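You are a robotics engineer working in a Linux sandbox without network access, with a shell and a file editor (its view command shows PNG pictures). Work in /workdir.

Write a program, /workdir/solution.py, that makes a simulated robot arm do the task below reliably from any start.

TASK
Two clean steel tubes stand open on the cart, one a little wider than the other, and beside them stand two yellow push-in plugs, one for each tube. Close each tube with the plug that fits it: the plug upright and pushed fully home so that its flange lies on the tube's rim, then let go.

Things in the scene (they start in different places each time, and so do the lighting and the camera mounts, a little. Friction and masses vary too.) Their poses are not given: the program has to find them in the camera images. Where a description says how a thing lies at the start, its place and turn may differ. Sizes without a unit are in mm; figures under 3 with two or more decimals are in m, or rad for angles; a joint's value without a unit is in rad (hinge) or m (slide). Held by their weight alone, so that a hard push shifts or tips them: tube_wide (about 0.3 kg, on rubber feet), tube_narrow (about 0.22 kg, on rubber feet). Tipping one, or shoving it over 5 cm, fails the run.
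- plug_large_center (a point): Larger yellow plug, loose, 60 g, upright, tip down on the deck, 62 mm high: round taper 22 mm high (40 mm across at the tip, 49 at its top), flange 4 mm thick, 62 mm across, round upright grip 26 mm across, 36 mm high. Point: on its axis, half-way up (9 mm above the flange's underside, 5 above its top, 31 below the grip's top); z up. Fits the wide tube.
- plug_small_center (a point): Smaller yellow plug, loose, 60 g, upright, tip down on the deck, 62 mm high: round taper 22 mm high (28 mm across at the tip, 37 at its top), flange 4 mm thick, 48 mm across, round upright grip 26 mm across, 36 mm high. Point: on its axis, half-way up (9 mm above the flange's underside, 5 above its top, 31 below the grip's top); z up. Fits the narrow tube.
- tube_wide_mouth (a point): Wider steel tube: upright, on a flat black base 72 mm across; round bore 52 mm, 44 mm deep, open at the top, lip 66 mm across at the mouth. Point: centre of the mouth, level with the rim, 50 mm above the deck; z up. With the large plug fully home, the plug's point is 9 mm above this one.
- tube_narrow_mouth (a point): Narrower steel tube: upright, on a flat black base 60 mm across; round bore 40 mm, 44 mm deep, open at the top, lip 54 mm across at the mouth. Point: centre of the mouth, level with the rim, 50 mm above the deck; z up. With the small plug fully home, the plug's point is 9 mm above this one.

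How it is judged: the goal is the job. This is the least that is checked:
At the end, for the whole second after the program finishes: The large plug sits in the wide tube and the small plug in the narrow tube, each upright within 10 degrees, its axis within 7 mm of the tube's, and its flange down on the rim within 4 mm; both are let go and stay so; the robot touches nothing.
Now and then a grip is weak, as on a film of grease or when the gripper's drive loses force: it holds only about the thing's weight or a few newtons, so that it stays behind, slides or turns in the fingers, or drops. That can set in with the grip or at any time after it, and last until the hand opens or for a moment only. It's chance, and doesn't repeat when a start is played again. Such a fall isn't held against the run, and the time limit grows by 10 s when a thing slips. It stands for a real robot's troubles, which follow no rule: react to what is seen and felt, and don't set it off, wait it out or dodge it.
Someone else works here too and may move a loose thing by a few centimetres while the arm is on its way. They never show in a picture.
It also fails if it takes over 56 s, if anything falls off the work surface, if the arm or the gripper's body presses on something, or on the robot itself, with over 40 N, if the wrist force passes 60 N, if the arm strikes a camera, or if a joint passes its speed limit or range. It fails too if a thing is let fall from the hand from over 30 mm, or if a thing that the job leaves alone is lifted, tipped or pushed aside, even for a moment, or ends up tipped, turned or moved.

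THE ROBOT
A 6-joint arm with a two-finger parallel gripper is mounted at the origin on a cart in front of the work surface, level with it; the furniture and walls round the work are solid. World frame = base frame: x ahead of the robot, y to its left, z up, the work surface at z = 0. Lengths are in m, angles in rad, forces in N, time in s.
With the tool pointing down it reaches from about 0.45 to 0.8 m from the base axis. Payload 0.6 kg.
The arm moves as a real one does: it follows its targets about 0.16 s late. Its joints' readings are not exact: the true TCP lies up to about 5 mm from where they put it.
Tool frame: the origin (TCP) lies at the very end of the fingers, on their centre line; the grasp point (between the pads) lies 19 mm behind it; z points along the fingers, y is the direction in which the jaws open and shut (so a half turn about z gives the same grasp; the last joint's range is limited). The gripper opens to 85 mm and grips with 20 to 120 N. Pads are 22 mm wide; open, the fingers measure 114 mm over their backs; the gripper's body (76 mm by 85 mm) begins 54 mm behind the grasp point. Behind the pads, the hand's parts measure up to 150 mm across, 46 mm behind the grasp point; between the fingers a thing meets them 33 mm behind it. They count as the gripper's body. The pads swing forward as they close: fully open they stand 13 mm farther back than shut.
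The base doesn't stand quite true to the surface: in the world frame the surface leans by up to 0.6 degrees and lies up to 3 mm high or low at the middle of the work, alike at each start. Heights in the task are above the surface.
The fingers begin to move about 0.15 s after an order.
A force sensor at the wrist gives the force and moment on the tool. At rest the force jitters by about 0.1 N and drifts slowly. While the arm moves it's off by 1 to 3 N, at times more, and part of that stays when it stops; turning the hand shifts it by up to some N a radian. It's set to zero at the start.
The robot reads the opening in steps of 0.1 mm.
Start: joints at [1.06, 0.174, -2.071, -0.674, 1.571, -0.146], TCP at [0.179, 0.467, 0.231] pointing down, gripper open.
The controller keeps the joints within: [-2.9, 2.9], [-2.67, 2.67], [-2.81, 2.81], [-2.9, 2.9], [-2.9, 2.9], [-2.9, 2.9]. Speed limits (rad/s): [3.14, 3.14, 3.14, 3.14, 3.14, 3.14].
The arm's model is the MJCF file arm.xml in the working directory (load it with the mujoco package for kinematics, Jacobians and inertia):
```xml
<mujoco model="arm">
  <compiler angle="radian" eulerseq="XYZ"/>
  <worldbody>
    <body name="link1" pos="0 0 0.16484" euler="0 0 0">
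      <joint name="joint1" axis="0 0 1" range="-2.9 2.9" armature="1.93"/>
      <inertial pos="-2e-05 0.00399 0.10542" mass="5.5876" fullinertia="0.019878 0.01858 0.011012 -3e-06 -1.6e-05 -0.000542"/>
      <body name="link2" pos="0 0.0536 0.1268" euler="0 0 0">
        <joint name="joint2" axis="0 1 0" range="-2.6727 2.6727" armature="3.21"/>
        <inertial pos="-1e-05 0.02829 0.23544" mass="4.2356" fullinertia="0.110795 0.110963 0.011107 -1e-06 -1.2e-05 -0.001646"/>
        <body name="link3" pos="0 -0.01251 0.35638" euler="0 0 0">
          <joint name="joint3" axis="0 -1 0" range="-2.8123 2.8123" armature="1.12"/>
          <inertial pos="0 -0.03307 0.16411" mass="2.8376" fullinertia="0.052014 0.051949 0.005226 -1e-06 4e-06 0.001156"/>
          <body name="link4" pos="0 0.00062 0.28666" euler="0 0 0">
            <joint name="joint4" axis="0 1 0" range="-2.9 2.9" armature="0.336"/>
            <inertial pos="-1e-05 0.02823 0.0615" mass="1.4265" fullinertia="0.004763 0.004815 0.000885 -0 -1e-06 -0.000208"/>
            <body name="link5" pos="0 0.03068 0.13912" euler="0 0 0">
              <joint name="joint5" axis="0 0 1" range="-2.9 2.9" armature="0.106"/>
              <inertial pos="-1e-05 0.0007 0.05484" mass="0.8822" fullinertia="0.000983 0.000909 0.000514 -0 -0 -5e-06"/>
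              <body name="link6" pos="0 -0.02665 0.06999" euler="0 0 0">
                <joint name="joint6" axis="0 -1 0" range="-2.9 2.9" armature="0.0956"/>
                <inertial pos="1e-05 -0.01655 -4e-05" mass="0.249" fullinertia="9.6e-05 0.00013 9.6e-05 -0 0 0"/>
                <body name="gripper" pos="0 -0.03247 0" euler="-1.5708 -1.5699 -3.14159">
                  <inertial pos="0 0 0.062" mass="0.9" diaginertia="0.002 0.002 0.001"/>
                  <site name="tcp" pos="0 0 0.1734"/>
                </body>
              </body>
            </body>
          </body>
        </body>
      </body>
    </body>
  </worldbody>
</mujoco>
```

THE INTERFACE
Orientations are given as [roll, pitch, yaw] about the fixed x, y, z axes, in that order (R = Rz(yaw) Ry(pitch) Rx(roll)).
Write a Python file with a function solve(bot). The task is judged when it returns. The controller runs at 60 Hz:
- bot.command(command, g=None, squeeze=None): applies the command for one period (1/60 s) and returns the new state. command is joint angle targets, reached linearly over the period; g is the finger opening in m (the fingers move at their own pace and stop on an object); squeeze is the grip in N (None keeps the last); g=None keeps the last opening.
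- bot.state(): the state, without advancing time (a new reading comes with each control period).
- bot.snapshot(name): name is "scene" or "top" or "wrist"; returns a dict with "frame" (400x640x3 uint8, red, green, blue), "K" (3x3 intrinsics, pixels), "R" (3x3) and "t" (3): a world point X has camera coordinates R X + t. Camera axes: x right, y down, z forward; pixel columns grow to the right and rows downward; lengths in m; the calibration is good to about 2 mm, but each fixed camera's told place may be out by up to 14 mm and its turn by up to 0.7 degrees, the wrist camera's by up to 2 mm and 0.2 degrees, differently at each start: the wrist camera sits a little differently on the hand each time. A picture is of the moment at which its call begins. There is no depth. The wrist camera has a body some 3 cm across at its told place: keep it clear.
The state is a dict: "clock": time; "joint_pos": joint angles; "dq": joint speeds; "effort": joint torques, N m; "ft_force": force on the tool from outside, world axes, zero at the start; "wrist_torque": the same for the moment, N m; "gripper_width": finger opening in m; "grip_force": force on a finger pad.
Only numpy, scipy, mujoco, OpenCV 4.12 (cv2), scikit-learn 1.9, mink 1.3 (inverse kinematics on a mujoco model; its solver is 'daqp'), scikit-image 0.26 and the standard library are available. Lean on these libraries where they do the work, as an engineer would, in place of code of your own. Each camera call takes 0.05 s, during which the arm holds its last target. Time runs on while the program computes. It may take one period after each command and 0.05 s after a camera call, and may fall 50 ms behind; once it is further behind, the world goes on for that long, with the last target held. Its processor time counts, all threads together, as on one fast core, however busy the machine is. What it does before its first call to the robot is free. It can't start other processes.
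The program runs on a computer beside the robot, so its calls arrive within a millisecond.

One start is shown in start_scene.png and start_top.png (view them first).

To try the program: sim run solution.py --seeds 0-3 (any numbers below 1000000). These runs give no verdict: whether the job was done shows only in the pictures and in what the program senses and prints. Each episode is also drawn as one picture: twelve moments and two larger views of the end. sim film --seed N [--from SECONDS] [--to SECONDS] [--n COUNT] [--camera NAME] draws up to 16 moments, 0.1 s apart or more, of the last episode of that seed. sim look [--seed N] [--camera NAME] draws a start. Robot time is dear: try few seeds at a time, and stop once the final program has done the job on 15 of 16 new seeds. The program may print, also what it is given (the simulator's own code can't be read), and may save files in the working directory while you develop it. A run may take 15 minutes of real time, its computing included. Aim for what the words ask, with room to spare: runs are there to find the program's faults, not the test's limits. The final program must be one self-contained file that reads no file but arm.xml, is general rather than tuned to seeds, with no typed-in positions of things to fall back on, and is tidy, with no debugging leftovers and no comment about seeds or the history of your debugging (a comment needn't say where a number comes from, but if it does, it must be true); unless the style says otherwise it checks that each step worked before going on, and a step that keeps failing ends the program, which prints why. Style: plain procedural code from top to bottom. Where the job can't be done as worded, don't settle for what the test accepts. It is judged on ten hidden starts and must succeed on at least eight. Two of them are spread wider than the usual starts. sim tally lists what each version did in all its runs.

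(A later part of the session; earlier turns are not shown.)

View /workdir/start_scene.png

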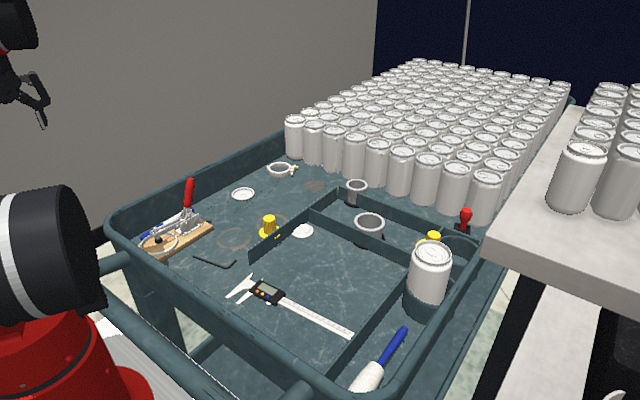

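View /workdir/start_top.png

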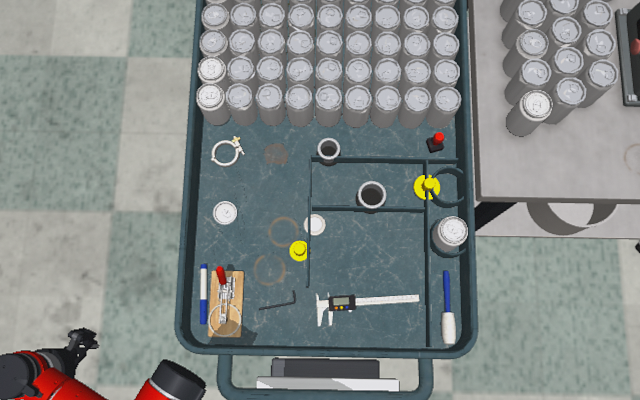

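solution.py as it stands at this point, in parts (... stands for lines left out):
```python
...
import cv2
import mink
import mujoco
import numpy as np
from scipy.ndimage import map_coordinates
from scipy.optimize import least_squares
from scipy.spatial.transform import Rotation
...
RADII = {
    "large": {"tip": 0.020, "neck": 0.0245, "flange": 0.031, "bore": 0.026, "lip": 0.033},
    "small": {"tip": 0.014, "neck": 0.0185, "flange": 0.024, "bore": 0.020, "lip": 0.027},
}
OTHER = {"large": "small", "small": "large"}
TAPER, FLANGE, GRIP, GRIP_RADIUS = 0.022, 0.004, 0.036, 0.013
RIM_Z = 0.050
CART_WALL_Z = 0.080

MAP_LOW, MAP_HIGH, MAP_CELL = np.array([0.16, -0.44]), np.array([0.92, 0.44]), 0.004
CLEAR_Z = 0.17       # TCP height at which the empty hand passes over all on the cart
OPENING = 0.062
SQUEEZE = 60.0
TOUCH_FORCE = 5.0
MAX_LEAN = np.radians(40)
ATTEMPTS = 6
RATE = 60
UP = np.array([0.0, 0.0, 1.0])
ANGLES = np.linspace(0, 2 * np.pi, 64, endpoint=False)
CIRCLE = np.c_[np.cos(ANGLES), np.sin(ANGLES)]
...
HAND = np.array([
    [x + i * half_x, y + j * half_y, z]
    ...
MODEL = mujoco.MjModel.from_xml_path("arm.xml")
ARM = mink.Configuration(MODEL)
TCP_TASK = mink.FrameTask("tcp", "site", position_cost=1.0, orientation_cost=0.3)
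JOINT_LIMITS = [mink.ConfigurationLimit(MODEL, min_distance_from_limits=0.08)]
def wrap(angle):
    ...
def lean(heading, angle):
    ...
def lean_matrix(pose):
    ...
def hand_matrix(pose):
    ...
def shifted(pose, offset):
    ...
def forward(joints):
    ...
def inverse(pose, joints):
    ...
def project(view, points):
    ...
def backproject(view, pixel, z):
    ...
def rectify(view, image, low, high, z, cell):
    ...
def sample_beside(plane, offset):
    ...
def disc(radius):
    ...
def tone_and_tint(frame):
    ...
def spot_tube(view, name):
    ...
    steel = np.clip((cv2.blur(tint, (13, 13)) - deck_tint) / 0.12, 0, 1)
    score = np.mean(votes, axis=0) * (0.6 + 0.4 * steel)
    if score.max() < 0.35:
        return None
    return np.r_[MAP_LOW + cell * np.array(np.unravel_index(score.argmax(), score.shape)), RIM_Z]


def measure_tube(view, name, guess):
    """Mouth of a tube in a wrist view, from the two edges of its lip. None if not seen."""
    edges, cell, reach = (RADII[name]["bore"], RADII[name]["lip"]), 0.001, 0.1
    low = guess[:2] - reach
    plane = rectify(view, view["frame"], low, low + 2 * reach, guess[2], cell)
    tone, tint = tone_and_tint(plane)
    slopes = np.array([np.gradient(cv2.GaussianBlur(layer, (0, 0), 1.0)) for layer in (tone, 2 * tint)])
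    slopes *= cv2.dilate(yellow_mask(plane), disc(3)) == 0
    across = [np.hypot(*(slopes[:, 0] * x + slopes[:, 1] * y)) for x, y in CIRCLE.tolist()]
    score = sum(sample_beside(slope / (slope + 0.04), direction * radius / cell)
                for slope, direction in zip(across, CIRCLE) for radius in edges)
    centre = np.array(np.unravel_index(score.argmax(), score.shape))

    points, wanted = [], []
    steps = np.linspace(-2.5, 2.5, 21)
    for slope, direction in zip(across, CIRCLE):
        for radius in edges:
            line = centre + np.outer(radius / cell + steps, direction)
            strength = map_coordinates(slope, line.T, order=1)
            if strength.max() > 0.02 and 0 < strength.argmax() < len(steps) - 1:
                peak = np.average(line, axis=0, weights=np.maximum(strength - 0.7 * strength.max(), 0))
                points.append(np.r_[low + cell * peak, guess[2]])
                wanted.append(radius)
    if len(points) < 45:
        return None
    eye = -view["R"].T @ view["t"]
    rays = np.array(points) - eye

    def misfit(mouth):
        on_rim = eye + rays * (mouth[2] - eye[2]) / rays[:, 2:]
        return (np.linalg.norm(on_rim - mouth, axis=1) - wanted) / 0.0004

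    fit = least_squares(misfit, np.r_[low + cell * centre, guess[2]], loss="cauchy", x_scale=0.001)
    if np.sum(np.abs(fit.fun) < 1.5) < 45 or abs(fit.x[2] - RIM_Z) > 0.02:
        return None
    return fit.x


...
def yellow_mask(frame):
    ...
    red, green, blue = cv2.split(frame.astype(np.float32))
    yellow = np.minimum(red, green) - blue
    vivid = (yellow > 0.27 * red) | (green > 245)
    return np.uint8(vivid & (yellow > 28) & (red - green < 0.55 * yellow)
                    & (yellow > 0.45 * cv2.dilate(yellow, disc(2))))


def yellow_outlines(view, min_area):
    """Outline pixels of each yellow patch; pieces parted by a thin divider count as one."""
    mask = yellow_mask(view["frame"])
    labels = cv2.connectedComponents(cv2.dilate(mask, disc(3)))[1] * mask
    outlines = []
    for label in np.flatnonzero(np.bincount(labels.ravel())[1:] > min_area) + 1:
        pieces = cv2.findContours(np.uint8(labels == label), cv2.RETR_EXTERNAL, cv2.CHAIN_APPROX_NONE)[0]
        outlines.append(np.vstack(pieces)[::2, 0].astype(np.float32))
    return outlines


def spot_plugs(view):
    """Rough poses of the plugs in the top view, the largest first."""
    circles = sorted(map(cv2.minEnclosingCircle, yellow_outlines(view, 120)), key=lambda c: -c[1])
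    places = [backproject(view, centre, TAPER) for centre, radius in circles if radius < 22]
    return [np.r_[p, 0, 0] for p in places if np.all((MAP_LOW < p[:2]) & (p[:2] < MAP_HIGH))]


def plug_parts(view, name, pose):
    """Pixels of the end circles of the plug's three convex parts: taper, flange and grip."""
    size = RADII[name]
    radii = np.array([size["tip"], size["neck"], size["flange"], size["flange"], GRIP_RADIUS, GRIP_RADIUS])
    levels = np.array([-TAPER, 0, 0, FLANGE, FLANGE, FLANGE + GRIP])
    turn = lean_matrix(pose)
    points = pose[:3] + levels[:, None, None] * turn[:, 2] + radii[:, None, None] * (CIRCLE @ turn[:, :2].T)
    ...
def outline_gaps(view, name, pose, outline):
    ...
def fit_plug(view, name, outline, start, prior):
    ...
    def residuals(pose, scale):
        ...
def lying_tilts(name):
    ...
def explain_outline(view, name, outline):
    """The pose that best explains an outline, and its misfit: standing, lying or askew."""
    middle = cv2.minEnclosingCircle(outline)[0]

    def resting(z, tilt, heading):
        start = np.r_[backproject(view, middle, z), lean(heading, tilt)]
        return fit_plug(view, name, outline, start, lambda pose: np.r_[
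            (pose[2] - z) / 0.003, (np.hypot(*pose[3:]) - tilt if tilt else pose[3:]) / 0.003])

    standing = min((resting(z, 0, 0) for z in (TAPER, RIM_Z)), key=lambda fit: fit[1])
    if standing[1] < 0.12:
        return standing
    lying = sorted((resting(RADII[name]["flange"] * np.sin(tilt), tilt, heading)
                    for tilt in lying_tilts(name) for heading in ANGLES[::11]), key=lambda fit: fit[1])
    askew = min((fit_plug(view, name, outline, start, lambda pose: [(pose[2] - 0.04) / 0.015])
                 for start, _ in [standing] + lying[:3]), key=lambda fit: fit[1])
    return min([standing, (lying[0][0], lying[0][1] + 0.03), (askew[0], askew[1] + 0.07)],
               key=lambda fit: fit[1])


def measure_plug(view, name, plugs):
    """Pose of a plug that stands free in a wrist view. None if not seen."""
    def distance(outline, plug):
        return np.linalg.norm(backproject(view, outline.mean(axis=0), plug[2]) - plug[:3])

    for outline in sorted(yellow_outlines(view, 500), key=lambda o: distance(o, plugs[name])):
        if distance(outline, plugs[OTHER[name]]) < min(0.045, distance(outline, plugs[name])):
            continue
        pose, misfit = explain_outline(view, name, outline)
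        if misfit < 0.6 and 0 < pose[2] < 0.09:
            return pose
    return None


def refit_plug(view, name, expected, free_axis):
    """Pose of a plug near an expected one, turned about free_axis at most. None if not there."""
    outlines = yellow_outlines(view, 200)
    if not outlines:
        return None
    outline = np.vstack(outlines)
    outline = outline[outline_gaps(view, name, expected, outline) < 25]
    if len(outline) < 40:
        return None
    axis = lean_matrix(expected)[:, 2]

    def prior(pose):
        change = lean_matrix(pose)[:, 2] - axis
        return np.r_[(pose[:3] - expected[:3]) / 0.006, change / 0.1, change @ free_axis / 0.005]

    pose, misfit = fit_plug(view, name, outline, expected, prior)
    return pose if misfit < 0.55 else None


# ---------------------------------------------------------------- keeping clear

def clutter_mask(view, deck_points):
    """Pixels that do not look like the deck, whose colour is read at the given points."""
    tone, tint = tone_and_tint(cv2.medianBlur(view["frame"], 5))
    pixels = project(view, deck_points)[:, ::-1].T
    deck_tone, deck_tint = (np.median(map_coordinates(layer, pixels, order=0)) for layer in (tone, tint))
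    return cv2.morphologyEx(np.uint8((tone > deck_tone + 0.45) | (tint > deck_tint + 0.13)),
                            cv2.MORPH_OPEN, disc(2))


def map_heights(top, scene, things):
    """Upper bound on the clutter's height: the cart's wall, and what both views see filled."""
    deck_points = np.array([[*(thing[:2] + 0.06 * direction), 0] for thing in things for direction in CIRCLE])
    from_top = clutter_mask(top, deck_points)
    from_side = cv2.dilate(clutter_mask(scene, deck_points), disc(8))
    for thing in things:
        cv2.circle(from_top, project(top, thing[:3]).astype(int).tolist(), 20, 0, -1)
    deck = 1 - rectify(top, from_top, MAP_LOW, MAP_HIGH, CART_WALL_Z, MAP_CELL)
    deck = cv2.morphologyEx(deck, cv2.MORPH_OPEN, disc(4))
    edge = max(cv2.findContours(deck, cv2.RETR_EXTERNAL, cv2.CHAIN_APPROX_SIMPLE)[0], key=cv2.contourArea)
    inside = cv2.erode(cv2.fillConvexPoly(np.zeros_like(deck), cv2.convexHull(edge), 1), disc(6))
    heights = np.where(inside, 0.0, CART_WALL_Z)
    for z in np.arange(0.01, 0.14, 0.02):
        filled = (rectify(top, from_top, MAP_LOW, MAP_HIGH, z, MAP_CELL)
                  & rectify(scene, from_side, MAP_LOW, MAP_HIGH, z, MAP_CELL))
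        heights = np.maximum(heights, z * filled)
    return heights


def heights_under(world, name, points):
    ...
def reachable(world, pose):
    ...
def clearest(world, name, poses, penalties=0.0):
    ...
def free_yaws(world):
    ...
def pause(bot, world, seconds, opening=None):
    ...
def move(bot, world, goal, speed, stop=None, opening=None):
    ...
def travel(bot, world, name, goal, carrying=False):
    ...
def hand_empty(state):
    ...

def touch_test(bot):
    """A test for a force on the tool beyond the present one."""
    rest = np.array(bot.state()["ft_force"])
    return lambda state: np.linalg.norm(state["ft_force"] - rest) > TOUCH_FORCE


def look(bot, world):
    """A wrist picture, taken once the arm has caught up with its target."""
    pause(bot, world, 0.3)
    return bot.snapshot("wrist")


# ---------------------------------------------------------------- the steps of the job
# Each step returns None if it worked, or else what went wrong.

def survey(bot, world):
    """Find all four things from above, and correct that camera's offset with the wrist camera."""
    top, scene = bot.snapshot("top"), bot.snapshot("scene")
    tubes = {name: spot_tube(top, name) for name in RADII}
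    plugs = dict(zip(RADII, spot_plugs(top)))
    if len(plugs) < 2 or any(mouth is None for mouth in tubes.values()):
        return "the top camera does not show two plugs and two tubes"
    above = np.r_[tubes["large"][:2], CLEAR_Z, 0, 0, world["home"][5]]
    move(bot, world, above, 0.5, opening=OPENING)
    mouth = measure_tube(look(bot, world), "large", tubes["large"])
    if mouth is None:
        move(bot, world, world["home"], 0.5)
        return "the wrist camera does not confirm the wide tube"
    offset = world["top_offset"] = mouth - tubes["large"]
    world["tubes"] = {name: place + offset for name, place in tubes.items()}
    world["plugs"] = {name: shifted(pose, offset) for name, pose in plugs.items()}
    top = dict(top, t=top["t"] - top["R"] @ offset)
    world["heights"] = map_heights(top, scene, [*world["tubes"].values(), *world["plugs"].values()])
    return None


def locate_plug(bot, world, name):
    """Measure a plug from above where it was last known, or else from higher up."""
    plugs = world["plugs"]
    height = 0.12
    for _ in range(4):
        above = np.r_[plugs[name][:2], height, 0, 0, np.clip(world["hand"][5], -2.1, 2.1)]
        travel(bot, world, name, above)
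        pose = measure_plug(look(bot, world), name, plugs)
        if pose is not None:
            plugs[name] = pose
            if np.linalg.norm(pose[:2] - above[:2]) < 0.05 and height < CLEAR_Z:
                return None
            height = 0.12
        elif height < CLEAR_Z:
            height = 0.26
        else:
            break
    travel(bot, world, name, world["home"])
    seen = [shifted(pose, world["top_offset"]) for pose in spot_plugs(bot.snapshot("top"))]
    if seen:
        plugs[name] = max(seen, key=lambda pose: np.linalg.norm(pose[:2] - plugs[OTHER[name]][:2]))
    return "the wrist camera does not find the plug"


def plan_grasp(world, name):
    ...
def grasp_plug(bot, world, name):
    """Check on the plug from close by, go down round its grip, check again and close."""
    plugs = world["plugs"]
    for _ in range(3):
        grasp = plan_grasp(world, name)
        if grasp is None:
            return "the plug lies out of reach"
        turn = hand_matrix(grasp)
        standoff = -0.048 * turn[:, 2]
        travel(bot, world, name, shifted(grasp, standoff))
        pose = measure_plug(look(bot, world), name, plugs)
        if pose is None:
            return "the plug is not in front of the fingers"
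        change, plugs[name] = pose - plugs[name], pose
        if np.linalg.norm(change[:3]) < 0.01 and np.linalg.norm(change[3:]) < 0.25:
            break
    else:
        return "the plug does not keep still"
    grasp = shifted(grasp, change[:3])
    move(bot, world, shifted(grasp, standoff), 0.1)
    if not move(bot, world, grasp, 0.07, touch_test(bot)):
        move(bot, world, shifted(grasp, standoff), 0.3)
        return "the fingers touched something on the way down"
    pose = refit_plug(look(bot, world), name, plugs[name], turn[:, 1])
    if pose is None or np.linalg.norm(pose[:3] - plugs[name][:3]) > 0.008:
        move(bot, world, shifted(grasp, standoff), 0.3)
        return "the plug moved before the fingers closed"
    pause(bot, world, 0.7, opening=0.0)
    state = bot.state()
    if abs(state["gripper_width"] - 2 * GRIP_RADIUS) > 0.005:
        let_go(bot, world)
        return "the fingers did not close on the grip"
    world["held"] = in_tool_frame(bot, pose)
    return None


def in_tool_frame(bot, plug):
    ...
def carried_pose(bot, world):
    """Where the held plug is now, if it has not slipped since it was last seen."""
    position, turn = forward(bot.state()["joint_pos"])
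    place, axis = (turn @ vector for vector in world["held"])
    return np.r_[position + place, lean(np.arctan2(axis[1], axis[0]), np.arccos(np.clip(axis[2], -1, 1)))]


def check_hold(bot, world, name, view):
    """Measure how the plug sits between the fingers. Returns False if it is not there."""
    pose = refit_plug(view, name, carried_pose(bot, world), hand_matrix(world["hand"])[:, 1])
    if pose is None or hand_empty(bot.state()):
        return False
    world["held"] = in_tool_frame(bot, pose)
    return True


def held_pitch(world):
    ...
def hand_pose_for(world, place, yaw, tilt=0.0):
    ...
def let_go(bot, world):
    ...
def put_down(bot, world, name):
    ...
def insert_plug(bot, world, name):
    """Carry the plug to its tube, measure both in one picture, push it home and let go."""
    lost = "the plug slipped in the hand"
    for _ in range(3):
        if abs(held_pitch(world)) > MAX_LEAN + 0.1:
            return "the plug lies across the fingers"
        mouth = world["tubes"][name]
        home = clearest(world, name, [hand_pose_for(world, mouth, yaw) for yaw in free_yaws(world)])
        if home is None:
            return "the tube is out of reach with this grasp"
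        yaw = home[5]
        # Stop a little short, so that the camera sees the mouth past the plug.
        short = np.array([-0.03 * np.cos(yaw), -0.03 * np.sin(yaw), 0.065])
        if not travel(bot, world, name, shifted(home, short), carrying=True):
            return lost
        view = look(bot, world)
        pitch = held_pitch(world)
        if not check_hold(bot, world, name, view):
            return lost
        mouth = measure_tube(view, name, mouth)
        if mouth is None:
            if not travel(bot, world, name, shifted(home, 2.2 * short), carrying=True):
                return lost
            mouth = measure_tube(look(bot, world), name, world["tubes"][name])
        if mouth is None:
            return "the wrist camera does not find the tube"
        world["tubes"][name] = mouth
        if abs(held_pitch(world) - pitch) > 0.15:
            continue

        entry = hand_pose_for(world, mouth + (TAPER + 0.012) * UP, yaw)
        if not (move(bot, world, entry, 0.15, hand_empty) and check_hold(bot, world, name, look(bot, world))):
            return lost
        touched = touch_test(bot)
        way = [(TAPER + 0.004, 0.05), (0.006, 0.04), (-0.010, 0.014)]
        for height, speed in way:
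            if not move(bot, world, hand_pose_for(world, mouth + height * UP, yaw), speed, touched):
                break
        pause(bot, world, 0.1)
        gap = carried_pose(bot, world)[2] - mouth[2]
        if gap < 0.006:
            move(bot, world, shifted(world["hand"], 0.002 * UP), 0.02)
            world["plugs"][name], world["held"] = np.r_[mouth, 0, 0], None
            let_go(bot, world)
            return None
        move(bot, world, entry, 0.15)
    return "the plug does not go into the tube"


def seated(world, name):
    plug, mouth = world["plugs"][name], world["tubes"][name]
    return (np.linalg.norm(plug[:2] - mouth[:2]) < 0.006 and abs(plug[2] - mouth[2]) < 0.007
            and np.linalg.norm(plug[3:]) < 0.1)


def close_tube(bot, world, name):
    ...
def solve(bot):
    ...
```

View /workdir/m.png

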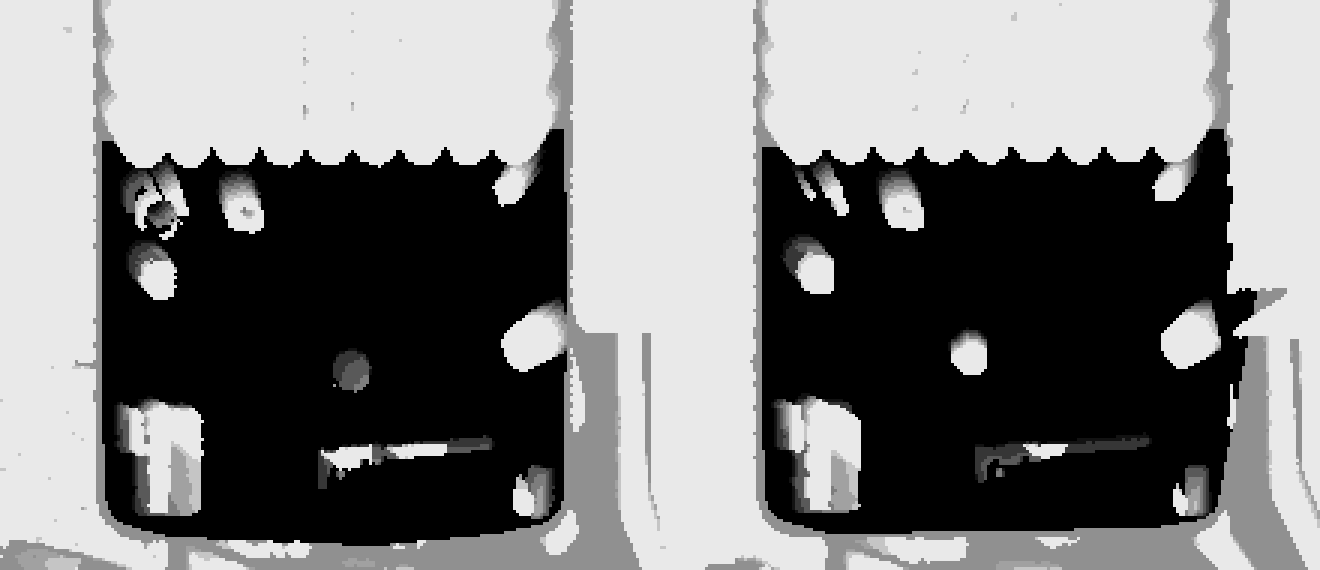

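```bash
cd /workdir; cat > ed.py <<'E'
def edit(pairs,f='solution.py'):
    s=open(f).read()
    for a,b in pairs:
        assert s.count(a)==1,(s.count(a),a)
        s=s.replace(a,b)
    open(f,'w').write(s)
def fn(name,new,f='solution.py'):
    s=open(f).read();i=s.index('def '+name+'(');j=s.find('\n\n\n',i)
    open(f,'w').write(s[:i]+new.strip('\n')+(s[j:] if j>0 else '\n'))
E
python - <<'E'
from ed import *
fn('map_heights','''
def map_heights(top, side_views, things):
    """Upper bound on the clutter's height: the cart's wall, and what no view sees the deck through."""
    deck_points = np.array([[*(thing[:2] + 0.06 * direction), 0] for thing in things for direction in CIRCLE])
    from_top = clutter_mask(top, deck_points)
    for thing in things:
        cv2.circle(from_top, project(top, thing[:3]).astype(int).tolist(), 20, 0, -1)
    masks = [(top, from_top)]
    for view in side_views:
        mask = cv2.dilate(clutter_mask(view, deck_points), disc(8))
        mask[[0, -1]] = mask[:, [0, -1]] = 1
        masks.append((view, mask))

    cart = 1 - rectify(top, from_top, MAP_LOW, MAP_HIGH, CART_WALL_Z, MAP_CELL)
    rows, columns = (np.flatnonzero(share > 0.5 * share.max()) for share in (cart.mean(1), cart.mean(0)))
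    wall = round(CART_WALL_WIDTH / MAP_CELL)
    heights = np.full(cart.shape, CART_WALL_Z)
    heights[rows[0] + wall:, columns[0] + wall:columns[-1] - wall] = 0
    for z in np.arange(0.01, 0.14, 0.02):
        filled = np.all([rectify(view, mask, MAP_LOW, MAP_HIGH, z, MAP_CELL) for view, mask in masks], axis=0)
        heights = np.maximum(heights, z * filled)
    return heights
''')
fn('clutter_mask','''
def clutter_mask(view, deck_points):
    """Pixels that do not look like the deck, whose colour is read at the given points."""
    tone, tint = tone_and_tint(cv2.medianBlur(view["frame"], 5))
    pixels = project(view, deck_points)[:, ::-1].T
    deck_tone, deck_tint = (np.nanmedian(map_coordinates(layer, pixels, order=0, cval=np.nan))
                            for layer in (tone, tint))
    odd = (tone > deck_tone + 0.45) | (tint > deck_tint + np.clip(-0.6 * deck_tint, 0.04, 0.13))
    return cv2.morphologyEx(np.uint8(odd), cv2.MORPH_OPEN, disc(2))
''')
fn('yellow_outlines','''
def yellow_outlines(view, min_area):
    """Outline pixels of each yellow patch, but for those along the fingers.

    Pieces parted by a thin divider count as one patch.
    """
    mask = yellow_mask(view["frame"])
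    fingers = view.get("fingers", np.zeros_like(mask))
    labels = cv2.connectedComponents(cv2.dilate(mask, disc(3)))[1] * mask
    outlines = []
    for label in np.flatnonzero(np.bincount(labels.ravel())[1:] > min_area) + 1:
        pieces = cv2.findContours(np.uint8(labels == label), cv2.RETR_EXTERNAL, cv2.CHAIN_APPROX_NONE)[0]
        pixels = np.vstack(pieces)[::2, 0]
        outlines.append(np.float32(pixels[fingers[pixels[:, 1], pixels[:, 0]] == 0]))
    return [outline for outline in outlines if len(outline) > 10]
''')
fn('spot_plugs','''
def spot_plugs(view):
    """Rough poses of the plugs in the top view, the largest first."""
    vivid = cv2.cvtColor(view["frame"], cv2.COLOR_RGB2HSV)[..., 1:2] > 150
    outlines = yellow_outlines(dict(view, frame=view["frame"] * vivid), 120)
    circles = sorted(map(cv2.minEnclosingCircle, outlines), key=lambda circle: -circle[1])
    places = [backproject(view, centre, TAPER) for centre, _ in circles]
    return [np.r_[p, 0, 0] for p in places if np.all((MAP_LOW < p[:2]) & (p[:2] < MAP_HIGH))]
''')
fn('look','''
def look(bot, world):
    """A wrist picture, taken once the arm has caught up, with a mask of where the fingers are."""
    pause(bot, world, 0.3)
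    state = bot.state()
    view = bot.snapshot("wrist")
    position, turn = forward(state["joint_pos"])
    fingers = np.zeros(view["frame"].shape[:2], np.uint8)
    for side in (-1, 1):
        corners = np.array([[x, side * (state["gripper_width"] / 2 + y), z]
                            for x in (-0.014, 0.014) for y in (-0.001, 0.018) for z in (-0.045, 0.003)])
        cv2.fillConvexPoly(fingers, cv2.convexHull(np.int32(project(view, position + corners @ turn.T))), 1)
    return dict(view, fingers=fingers)
''')
edit([('CART_WALL_Z = 0.080','CART_WALL_Z, CART_WALL_WIDTH = 0.080, 0.024'),
('''    mouth = measure_tube(look(bot, world), "large", tubes["large"])''','''    wrist = look(bot, world)
    mouth = measure_tube(wrist, "large", tubes["large"])'''),
('map_heights(top, scene, [*','map_heights(top, [scene, wrist], [*'),
('standing[1] < 0.12','standing[1] < 0.16'),('misfit < 0.6 and','misfit < 0.42 and'),
('gap < 0.006','gap < 0.004'),('abs(plug[2] - mouth[2]) < 0.007','abs(plug[2] - mouth[2]) < 0.004'),('len(outline) < 40','len(outline) < 30')])
E
cat > log_tail.py <<'E'

import pickle,time as _t
np.set_printoptions(precision=4,suppress=True,linewidth=200)
_L=[];_B=[]
def _wrap(n):
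    f=globals()[n]
    def g(*a,**k):
        r=f(*a,**k);s=_B[0].state()
        print(f"{s['clock']:.1f}",n,r,*([a[1]['held'],s['gripper_width'],round(s['grip_force'])] if n=='check_hold' else []))
        if n in('measure_plug','refit_plug','measure_tube'):_L.append((n,s['clock'],a[0],a[1],pickle.loads(pickle.dumps(a[2:])),r))
        return r
    globals()[n]=g
for _n in ['measure_plug','refit_plug','measure_tube','check_hold','clearest']:_wrap(_n)
_mh=map_heights
def map_heights(*a):
    r=_mh(*a);_B.append((a,r));return r
_solve=solve
def solve(bot):
    _B.append(bot)
    try:_solve(bot)
    finally:
        f=f'd/L{_t.time_ns()//1000%10**10}.pkl';print('LOG',f);pickle.dump((_L,_B[1:]),open(f,'wb'))
E
cat > show.py <<'E'
from solution import *
import pickle,sys
I=[]
for f in sys.argv[1:]:
    L,B=pickle.load(open(f,'rb'))
    I.append(cv2.cvtColor(cv2.resize((B[0][1][::-1,::-1]*1800).astype(np.uint8),(240,240)),cv2.COLOR_GRAY2BGR))
    for n,t,v,name,a,r in L:
        i=v['frame'][...,::-1].copy()
        if r is not None:
            if n=='measure_tube':P=[project(v,r+np.c_[CIRCLE*RADII[name][k],0*ANGLES]) for k in('bore','lip')]
            else:P=plug_parts(v,name,r)
            for p in P:cv2.polylines(i,[cv2.convexHull(np.int32(p*16))],True,(0,0,255),1,16,4)
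        i=cv2.resize(i[20:340,190:510],(240,240),interpolation=cv2.INTER_AREA);cv2.putText(i,f'{t:.1f} {n} {name}',(3,12),0,.45,(255,0,255));I.append(i)
while len(I)%8:I.append(0*I[0])
cv2.imwrite('m.png',np.vstack([np.hstack(I[k:k+8]) for k in range(0,len(I),8)]))
E
cat solution.py log_tail.py > dev.py; time sim run dev.py --seeds 0-3 | tee o.txt; python show.py $(grep LOG o.txt | awk '{print $2}' | head -3)
```

View /workdir/m.png

```text
seed 0: ran (30.14 s, 0.61 s of it while the program computed)
  peaks (forces smoothed over 0.04 s; joint_speed as a share of its limit): {'wrist_N': 10.3, 'joint_speed': 0.42}
  printed:
    2.5 measure_tube [0.6425 0.0682 0.0465]
    4.2 measure_plug [ 0.4636  0.0636  0.0207  0.0003 -0.    ]
    4.2 clearest [ 0.4636  0.0636  0.0307  0.0003 -0.      1.0472]
    5.8 measure_plug [0.4632 0.0635 0.0201 0.0005 0.0004]
    7.3 refit_plug [ 0.4629  0.0629  0.0192  0.009  -0.0024]
    8.0 clearest [ 0.6432  0.0688  0.0577 -0.0069  0.004   1.0472]
    10.8 refit_plug [ 0.629   0.042   0.1107 -0.0272  0.0166]
    10.8 check_hold True (array([-0.0005,  0.0007,  0.0131]), array([ 0.0246,  0.0019, -0.9997])) 0.024336 59
    10.8 measure_tube [0.6422 0.0687 0.0475]
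    11.6 refit_plug [ 0.6424  0.0683  0.0816  0.0089 -0.0066]
    11.6 check_hold True (array([-0.0006,  0.0007,  0.0136]), array([ 0.0138, -0.0004, -0.9999])) 0.024336 59
    16.0 measure_plug [ 0.644   0.0685  0.047  -0.0003  0.    ]
    17.8 measure_plug [ 0.5069 -0.019   0.0197 -0.0007 -0.0001]
    17.8 clearest [ 0.5069 -0.019   0.0297 -0.0007 -0.0001  0.7854]
    19.4 measure_plug [ 0.5063 -0.019   0.0194 -0.0013  0.0016]
    20.9 refit_plug [ 0.5056 -0.0195  0.0191 -0.0119  0.0115]
    21.6 clearest [ 0.6213 -0.0935  0.0571  0.0118 -0.0118  0.7854]
    24.2 refit_plug [ 0.6007 -0.1162  0.1115  0.0174 -0.0189]
    24.2 check_hold True (array([-0.0012,  0.001 ,  0.0118]), array([-0.0083,  0.0005, -1.    ])) 0.024453 59
    24.3 measure_tube [ 0.6228 -0.0961  0.0463]
    25.1 refit_plug [ 0.6228 -0.0958  0.0825 -0.0227  0.0223]
    25.1 check_hold True (array([-0.0008,  0.0005,  0.0101]), array([ 0.024 ,  0.0004, -0.9997])) 0.024453 59
    28.8 measure_plug [ 0.6241 -0.0971  0.0453 -0.0005  0.0001]
    Both plugs were seen seated in their tubes.
    LOG d/L4534103836.pkl
seed 1: ran (29.2 s, 0.2 s of it while the program computed)
  peaks (forces smoothed over 0.04 s; joint_speed as a share of its limit): {'wrist_N': 12.59, 'joint_speed': 0.51}
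  printed:
    2.7 measure_tube [ 0.6032 -0.114   0.0464]
    3.7 measure_plug [ 0.5057 -0.0294  0.0203  0.0005 -0.0001]
    3.7 clearest [ 0.5057 -0.0294  0.0303  0.0005 -0.0001  1.8326]
    5.0 measure_plug [ 0.506  -0.0303  0.0208 -0.0018 -0.0005]
    6.5 refit_plug [ 0.5061 -0.0308  0.0192 -0.0097 -0.0055]
    7.2 clearest [ 0.6036 -0.1137  0.0583  0.0103  0.0028  1.8326]
    9.0 refit_plug [ 0.609  -0.1428  0.1122 -0.0447 -0.0133]
    9.0 check_hold True (array([-0.0003, -0.0017,  0.0104]), array([ 0.0581, -0.0026, -0.9983])) 0.024453 59
    9.1 measure_tube [ 0.6029 -0.1147  0.0471]
    9.9 refit_plug [ 0.6036 -0.1152  0.082   0.003  -0.0041]
    9.9 check_hold True (array([-0.0005, -0.0014,  0.01  ]), array([ 0.0554, -0.0039, -0.9985])) 0.024453 59
    13.6 measure_plug [ 0.6049 -0.115   0.0475 -0.002  -0.0011]
    15.8 measure_plug [ 0.4586  0.2328  0.0223 -0.0008 -0.0001]
    15.8 clearest [ 0.4586  0.2328  0.0323 -0.0008 -0.0001 -0.7854]
    19.0 measure_plug [0.4599 0.236  0.0203 0.0028 0.001 ]
    20.6 refit_plug [0.4596 0.2358 0.0208 0.0219 0.0214]
    21.3 clearest [ 0.5572  0.2307  0.0561  0.     -0.0319  0.    ]
    22.9 refit_plug [ 0.5254  0.2322  0.1098 -0.0008  0.0021]
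    22.9 check_hold True (array([-0.001 , -0.0013,  0.0108]), array([ 0.0324, -0.0006, -0.9995])) 0.024453 59
    22.9 measure_tube [0.5563 0.2382 0.047 ]
    23.8 refit_plug [ 0.5568  0.2384  0.0827 -0.0011  0.0185]
    23.8 check_hold True (array([-0.0004, -0.0015,  0.0095]), array([ 0.0512, -0.0011, -0.9987])) 0.024453 59
    27.9 measure_plug [0.5568 0.2383 0.0465 0.0014 0.0019]
    Both plugs were seen seated in their tubes.
    LOG d/L4524286739.pkl
seed 2: ran (30.11 s, 0.51 s of it while the program computed)
  peaks (forces smoothed over 0.04 s; joint_speed as a share of its limit): {'wrist_N': 13.42, 'joint_speed': 0.61}; upsets: ['plug_large was moved 19 mm at 2.7 s']
  printed:
    2.2 measure_tube [0.5924 0.1411 0.0452]
    3.9 measure_plug [ 0.5317 -0.0443  0.0194 -0.0002 -0.0002]
    3.9 clearest [ 0.5317 -0.0443  0.0294 -0.0002 -0.0002  1.2051]
    5.0 measure_plug [ 0.5311 -0.0445  0.0188 -0.0016 -0.0002]
    6.5 refit_plug [ 0.5307 -0.0449  0.0185 -0.0059 -0.0017]
    7.2 clearest [ 0.5925  0.1403  0.0558 -0.0024 -0.0042 -0.5236]
    10.5 refit_plug [0.5664 0.155  0.1113 0.0016 0.0076]
    10.5 check_hold True (array([-0.0006,  0.0005,  0.0105]), array([ 0.0134, -0.0032, -0.9999])) 0.024453 59
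    10.6 measure_tube [0.5912 0.1448 0.0477]
    11.3 refit_plug [0.5914 0.1452 0.0837 0.0163 0.0324]
    11.3 check_hold True (array([-0.0005,  0.0002,  0.0091]), array([ 0.05  , -0.0025, -0.9987])) 0.024453 59
    15.7 measure_plug [0.5922 0.1448 0.0465 0.0003 0.0008]
    17.4 measure_plug [0.4971 0.1367 0.0197 0.0011 0.0009]
    17.4 clearest [0.4971 0.1366 0.0297 0.0011 0.0009 0.7854]
    19.3 measure_plug [ 0.4973  0.1337  0.0191 -0.0012 -0.0002]
    20.9 refit_plug [ 0.4968  0.1335  0.0193 -0.0142  0.0116]
    21.6 clearest [ 0.6372  0.0072  0.0553  0.0136 -0.0136  0.7854]
    24.2 refit_plug [ 0.6162 -0.0148  0.11    0.0084 -0.0139]
    24.2 check_hold True (array([-0.0009,  0.0005,  0.011 ]), array([ 0.0041, -0.0032, -1.    ])) 0.024569999999999998 59
    24.2 measure_tube [0.635  0.0085 0.0454]
    25.0 refit_plug [ 0.6351  0.0085  0.0808 -0.0158  0.0098]
    25.0 check_hold True (array([-0.0007,  0.0003,  0.0101]), array([ 0.0228, -0.0036, -0.9997])) 0.024569999999999998 59
    28.8 measure_plug [ 0.6364  0.0077  0.0452 -0.0002 -0.0007]
    Both plugs were seen seated in their tubes.
    LOG d/L4530747980.pkl
seed 3: ran (29.53 s, 0.87 s of it while the program computed)
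  peaks (forces smoothed over 0.04 s; joint_speed as a share of its limit): {'wrist_N': 11.67, 'joint_speed': 0.6}; upsets: ['plug_large was moved 25 mm at 1.3 s']
  printed:
    2.5 measure_tube [ 0.5404 -0.0436  0.0489]
    3.8 measure_plug [0.5232 0.0721 0.0202 0.0005 0.0001]
    3.8 clearest [0.5232 0.0721 0.0302 0.0005 0.0001 2.0944]
    6.1 measure_plug [ 0.5238  0.0716  0.0195 -0.0006 -0.001 ]
    7.6 refit_plug [0.5241 0.0714 0.0182 0.0264 0.0049]
    8.3 clearest [ 0.5403 -0.0432  0.0605 -0.0219 -0.0127  2.0944]
    11.0 refit_plug [ 0.5563 -0.0694  0.119  -0.076  -0.0551]
    11.0 check_hold True (array([-0.0002, -0.    ,  0.0078]), array([ 0.0667, -0.0083, -0.9977])) 0.024453 59
    11.1 measure_tube [ 0.5402 -0.0445  0.048 ]
    11.9 refit_plug [ 0.5406 -0.0447  0.0818  0.0168 -0.003 ]
    11.9 check_hold True (array([-0.0001, -0.    ,  0.0085]), array([ 0.0526, -0.0104, -0.9986])) 0.024453 59
    15.5 measure_plug [ 0.5424 -0.0449  0.0464 -0.0008 -0.0011]
    16.6 measure_plug [ 0.5556 -0.1409  0.0187  0.0001 -0.0011]
    16.6 clearest [ 0.5556 -0.1409  0.0287  0.0001 -0.0011  2.0944]
    17.6 measure_plug [ 0.5558 -0.1412  0.0177  0.0001 -0.0014]
    19.2 refit_plug [ 0.5554 -0.1413  0.0184 -0.0088 -0.0098]
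    19.9 clearest [ 0.5563  0.1376  0.0585  0.0057 -0.0099  0.5236]
    23.4 refit_plug [ 0.5316  0.1228  0.1169 -0.0179  0.0247]
    23.4 check_hold True (array([0.0006, 0.0001, 0.0078]), array([ 0.0434, -0.0023, -0.9991])) 0.024569999999999998 59
    23.4 measure_tube [0.5571 0.1383 0.0473]
    24.3 refit_plug [ 0.5571  0.1384  0.0821 -0.0055  0.0042]
    24.3 check_hold True (array([ 0.0006, -0.0001,  0.0075]), array([ 0.0502, -0.0024, -0.9987])) 0.024569999999999998 59
    28.2 measure_plug [ 0.5584  0.1381  0.0467 -0.0001  0.0006]
    Both plugs were seen seated in their tubes.
    LOG d/L4522651535.pkl
seed 0 drawn, picture: /workdir/pics/film_9_0.png
seed 1 drawn, picture: /workdir/pics/film_9_1.png
seed 2 drawn, picture: /workdir/pics/film_9_2.png
seed 3 drawn, picture: /workdir/pics/film_9_3.png
4 run

real	1m14.259s
user	0m0.043s
sys	0m0.012s
```

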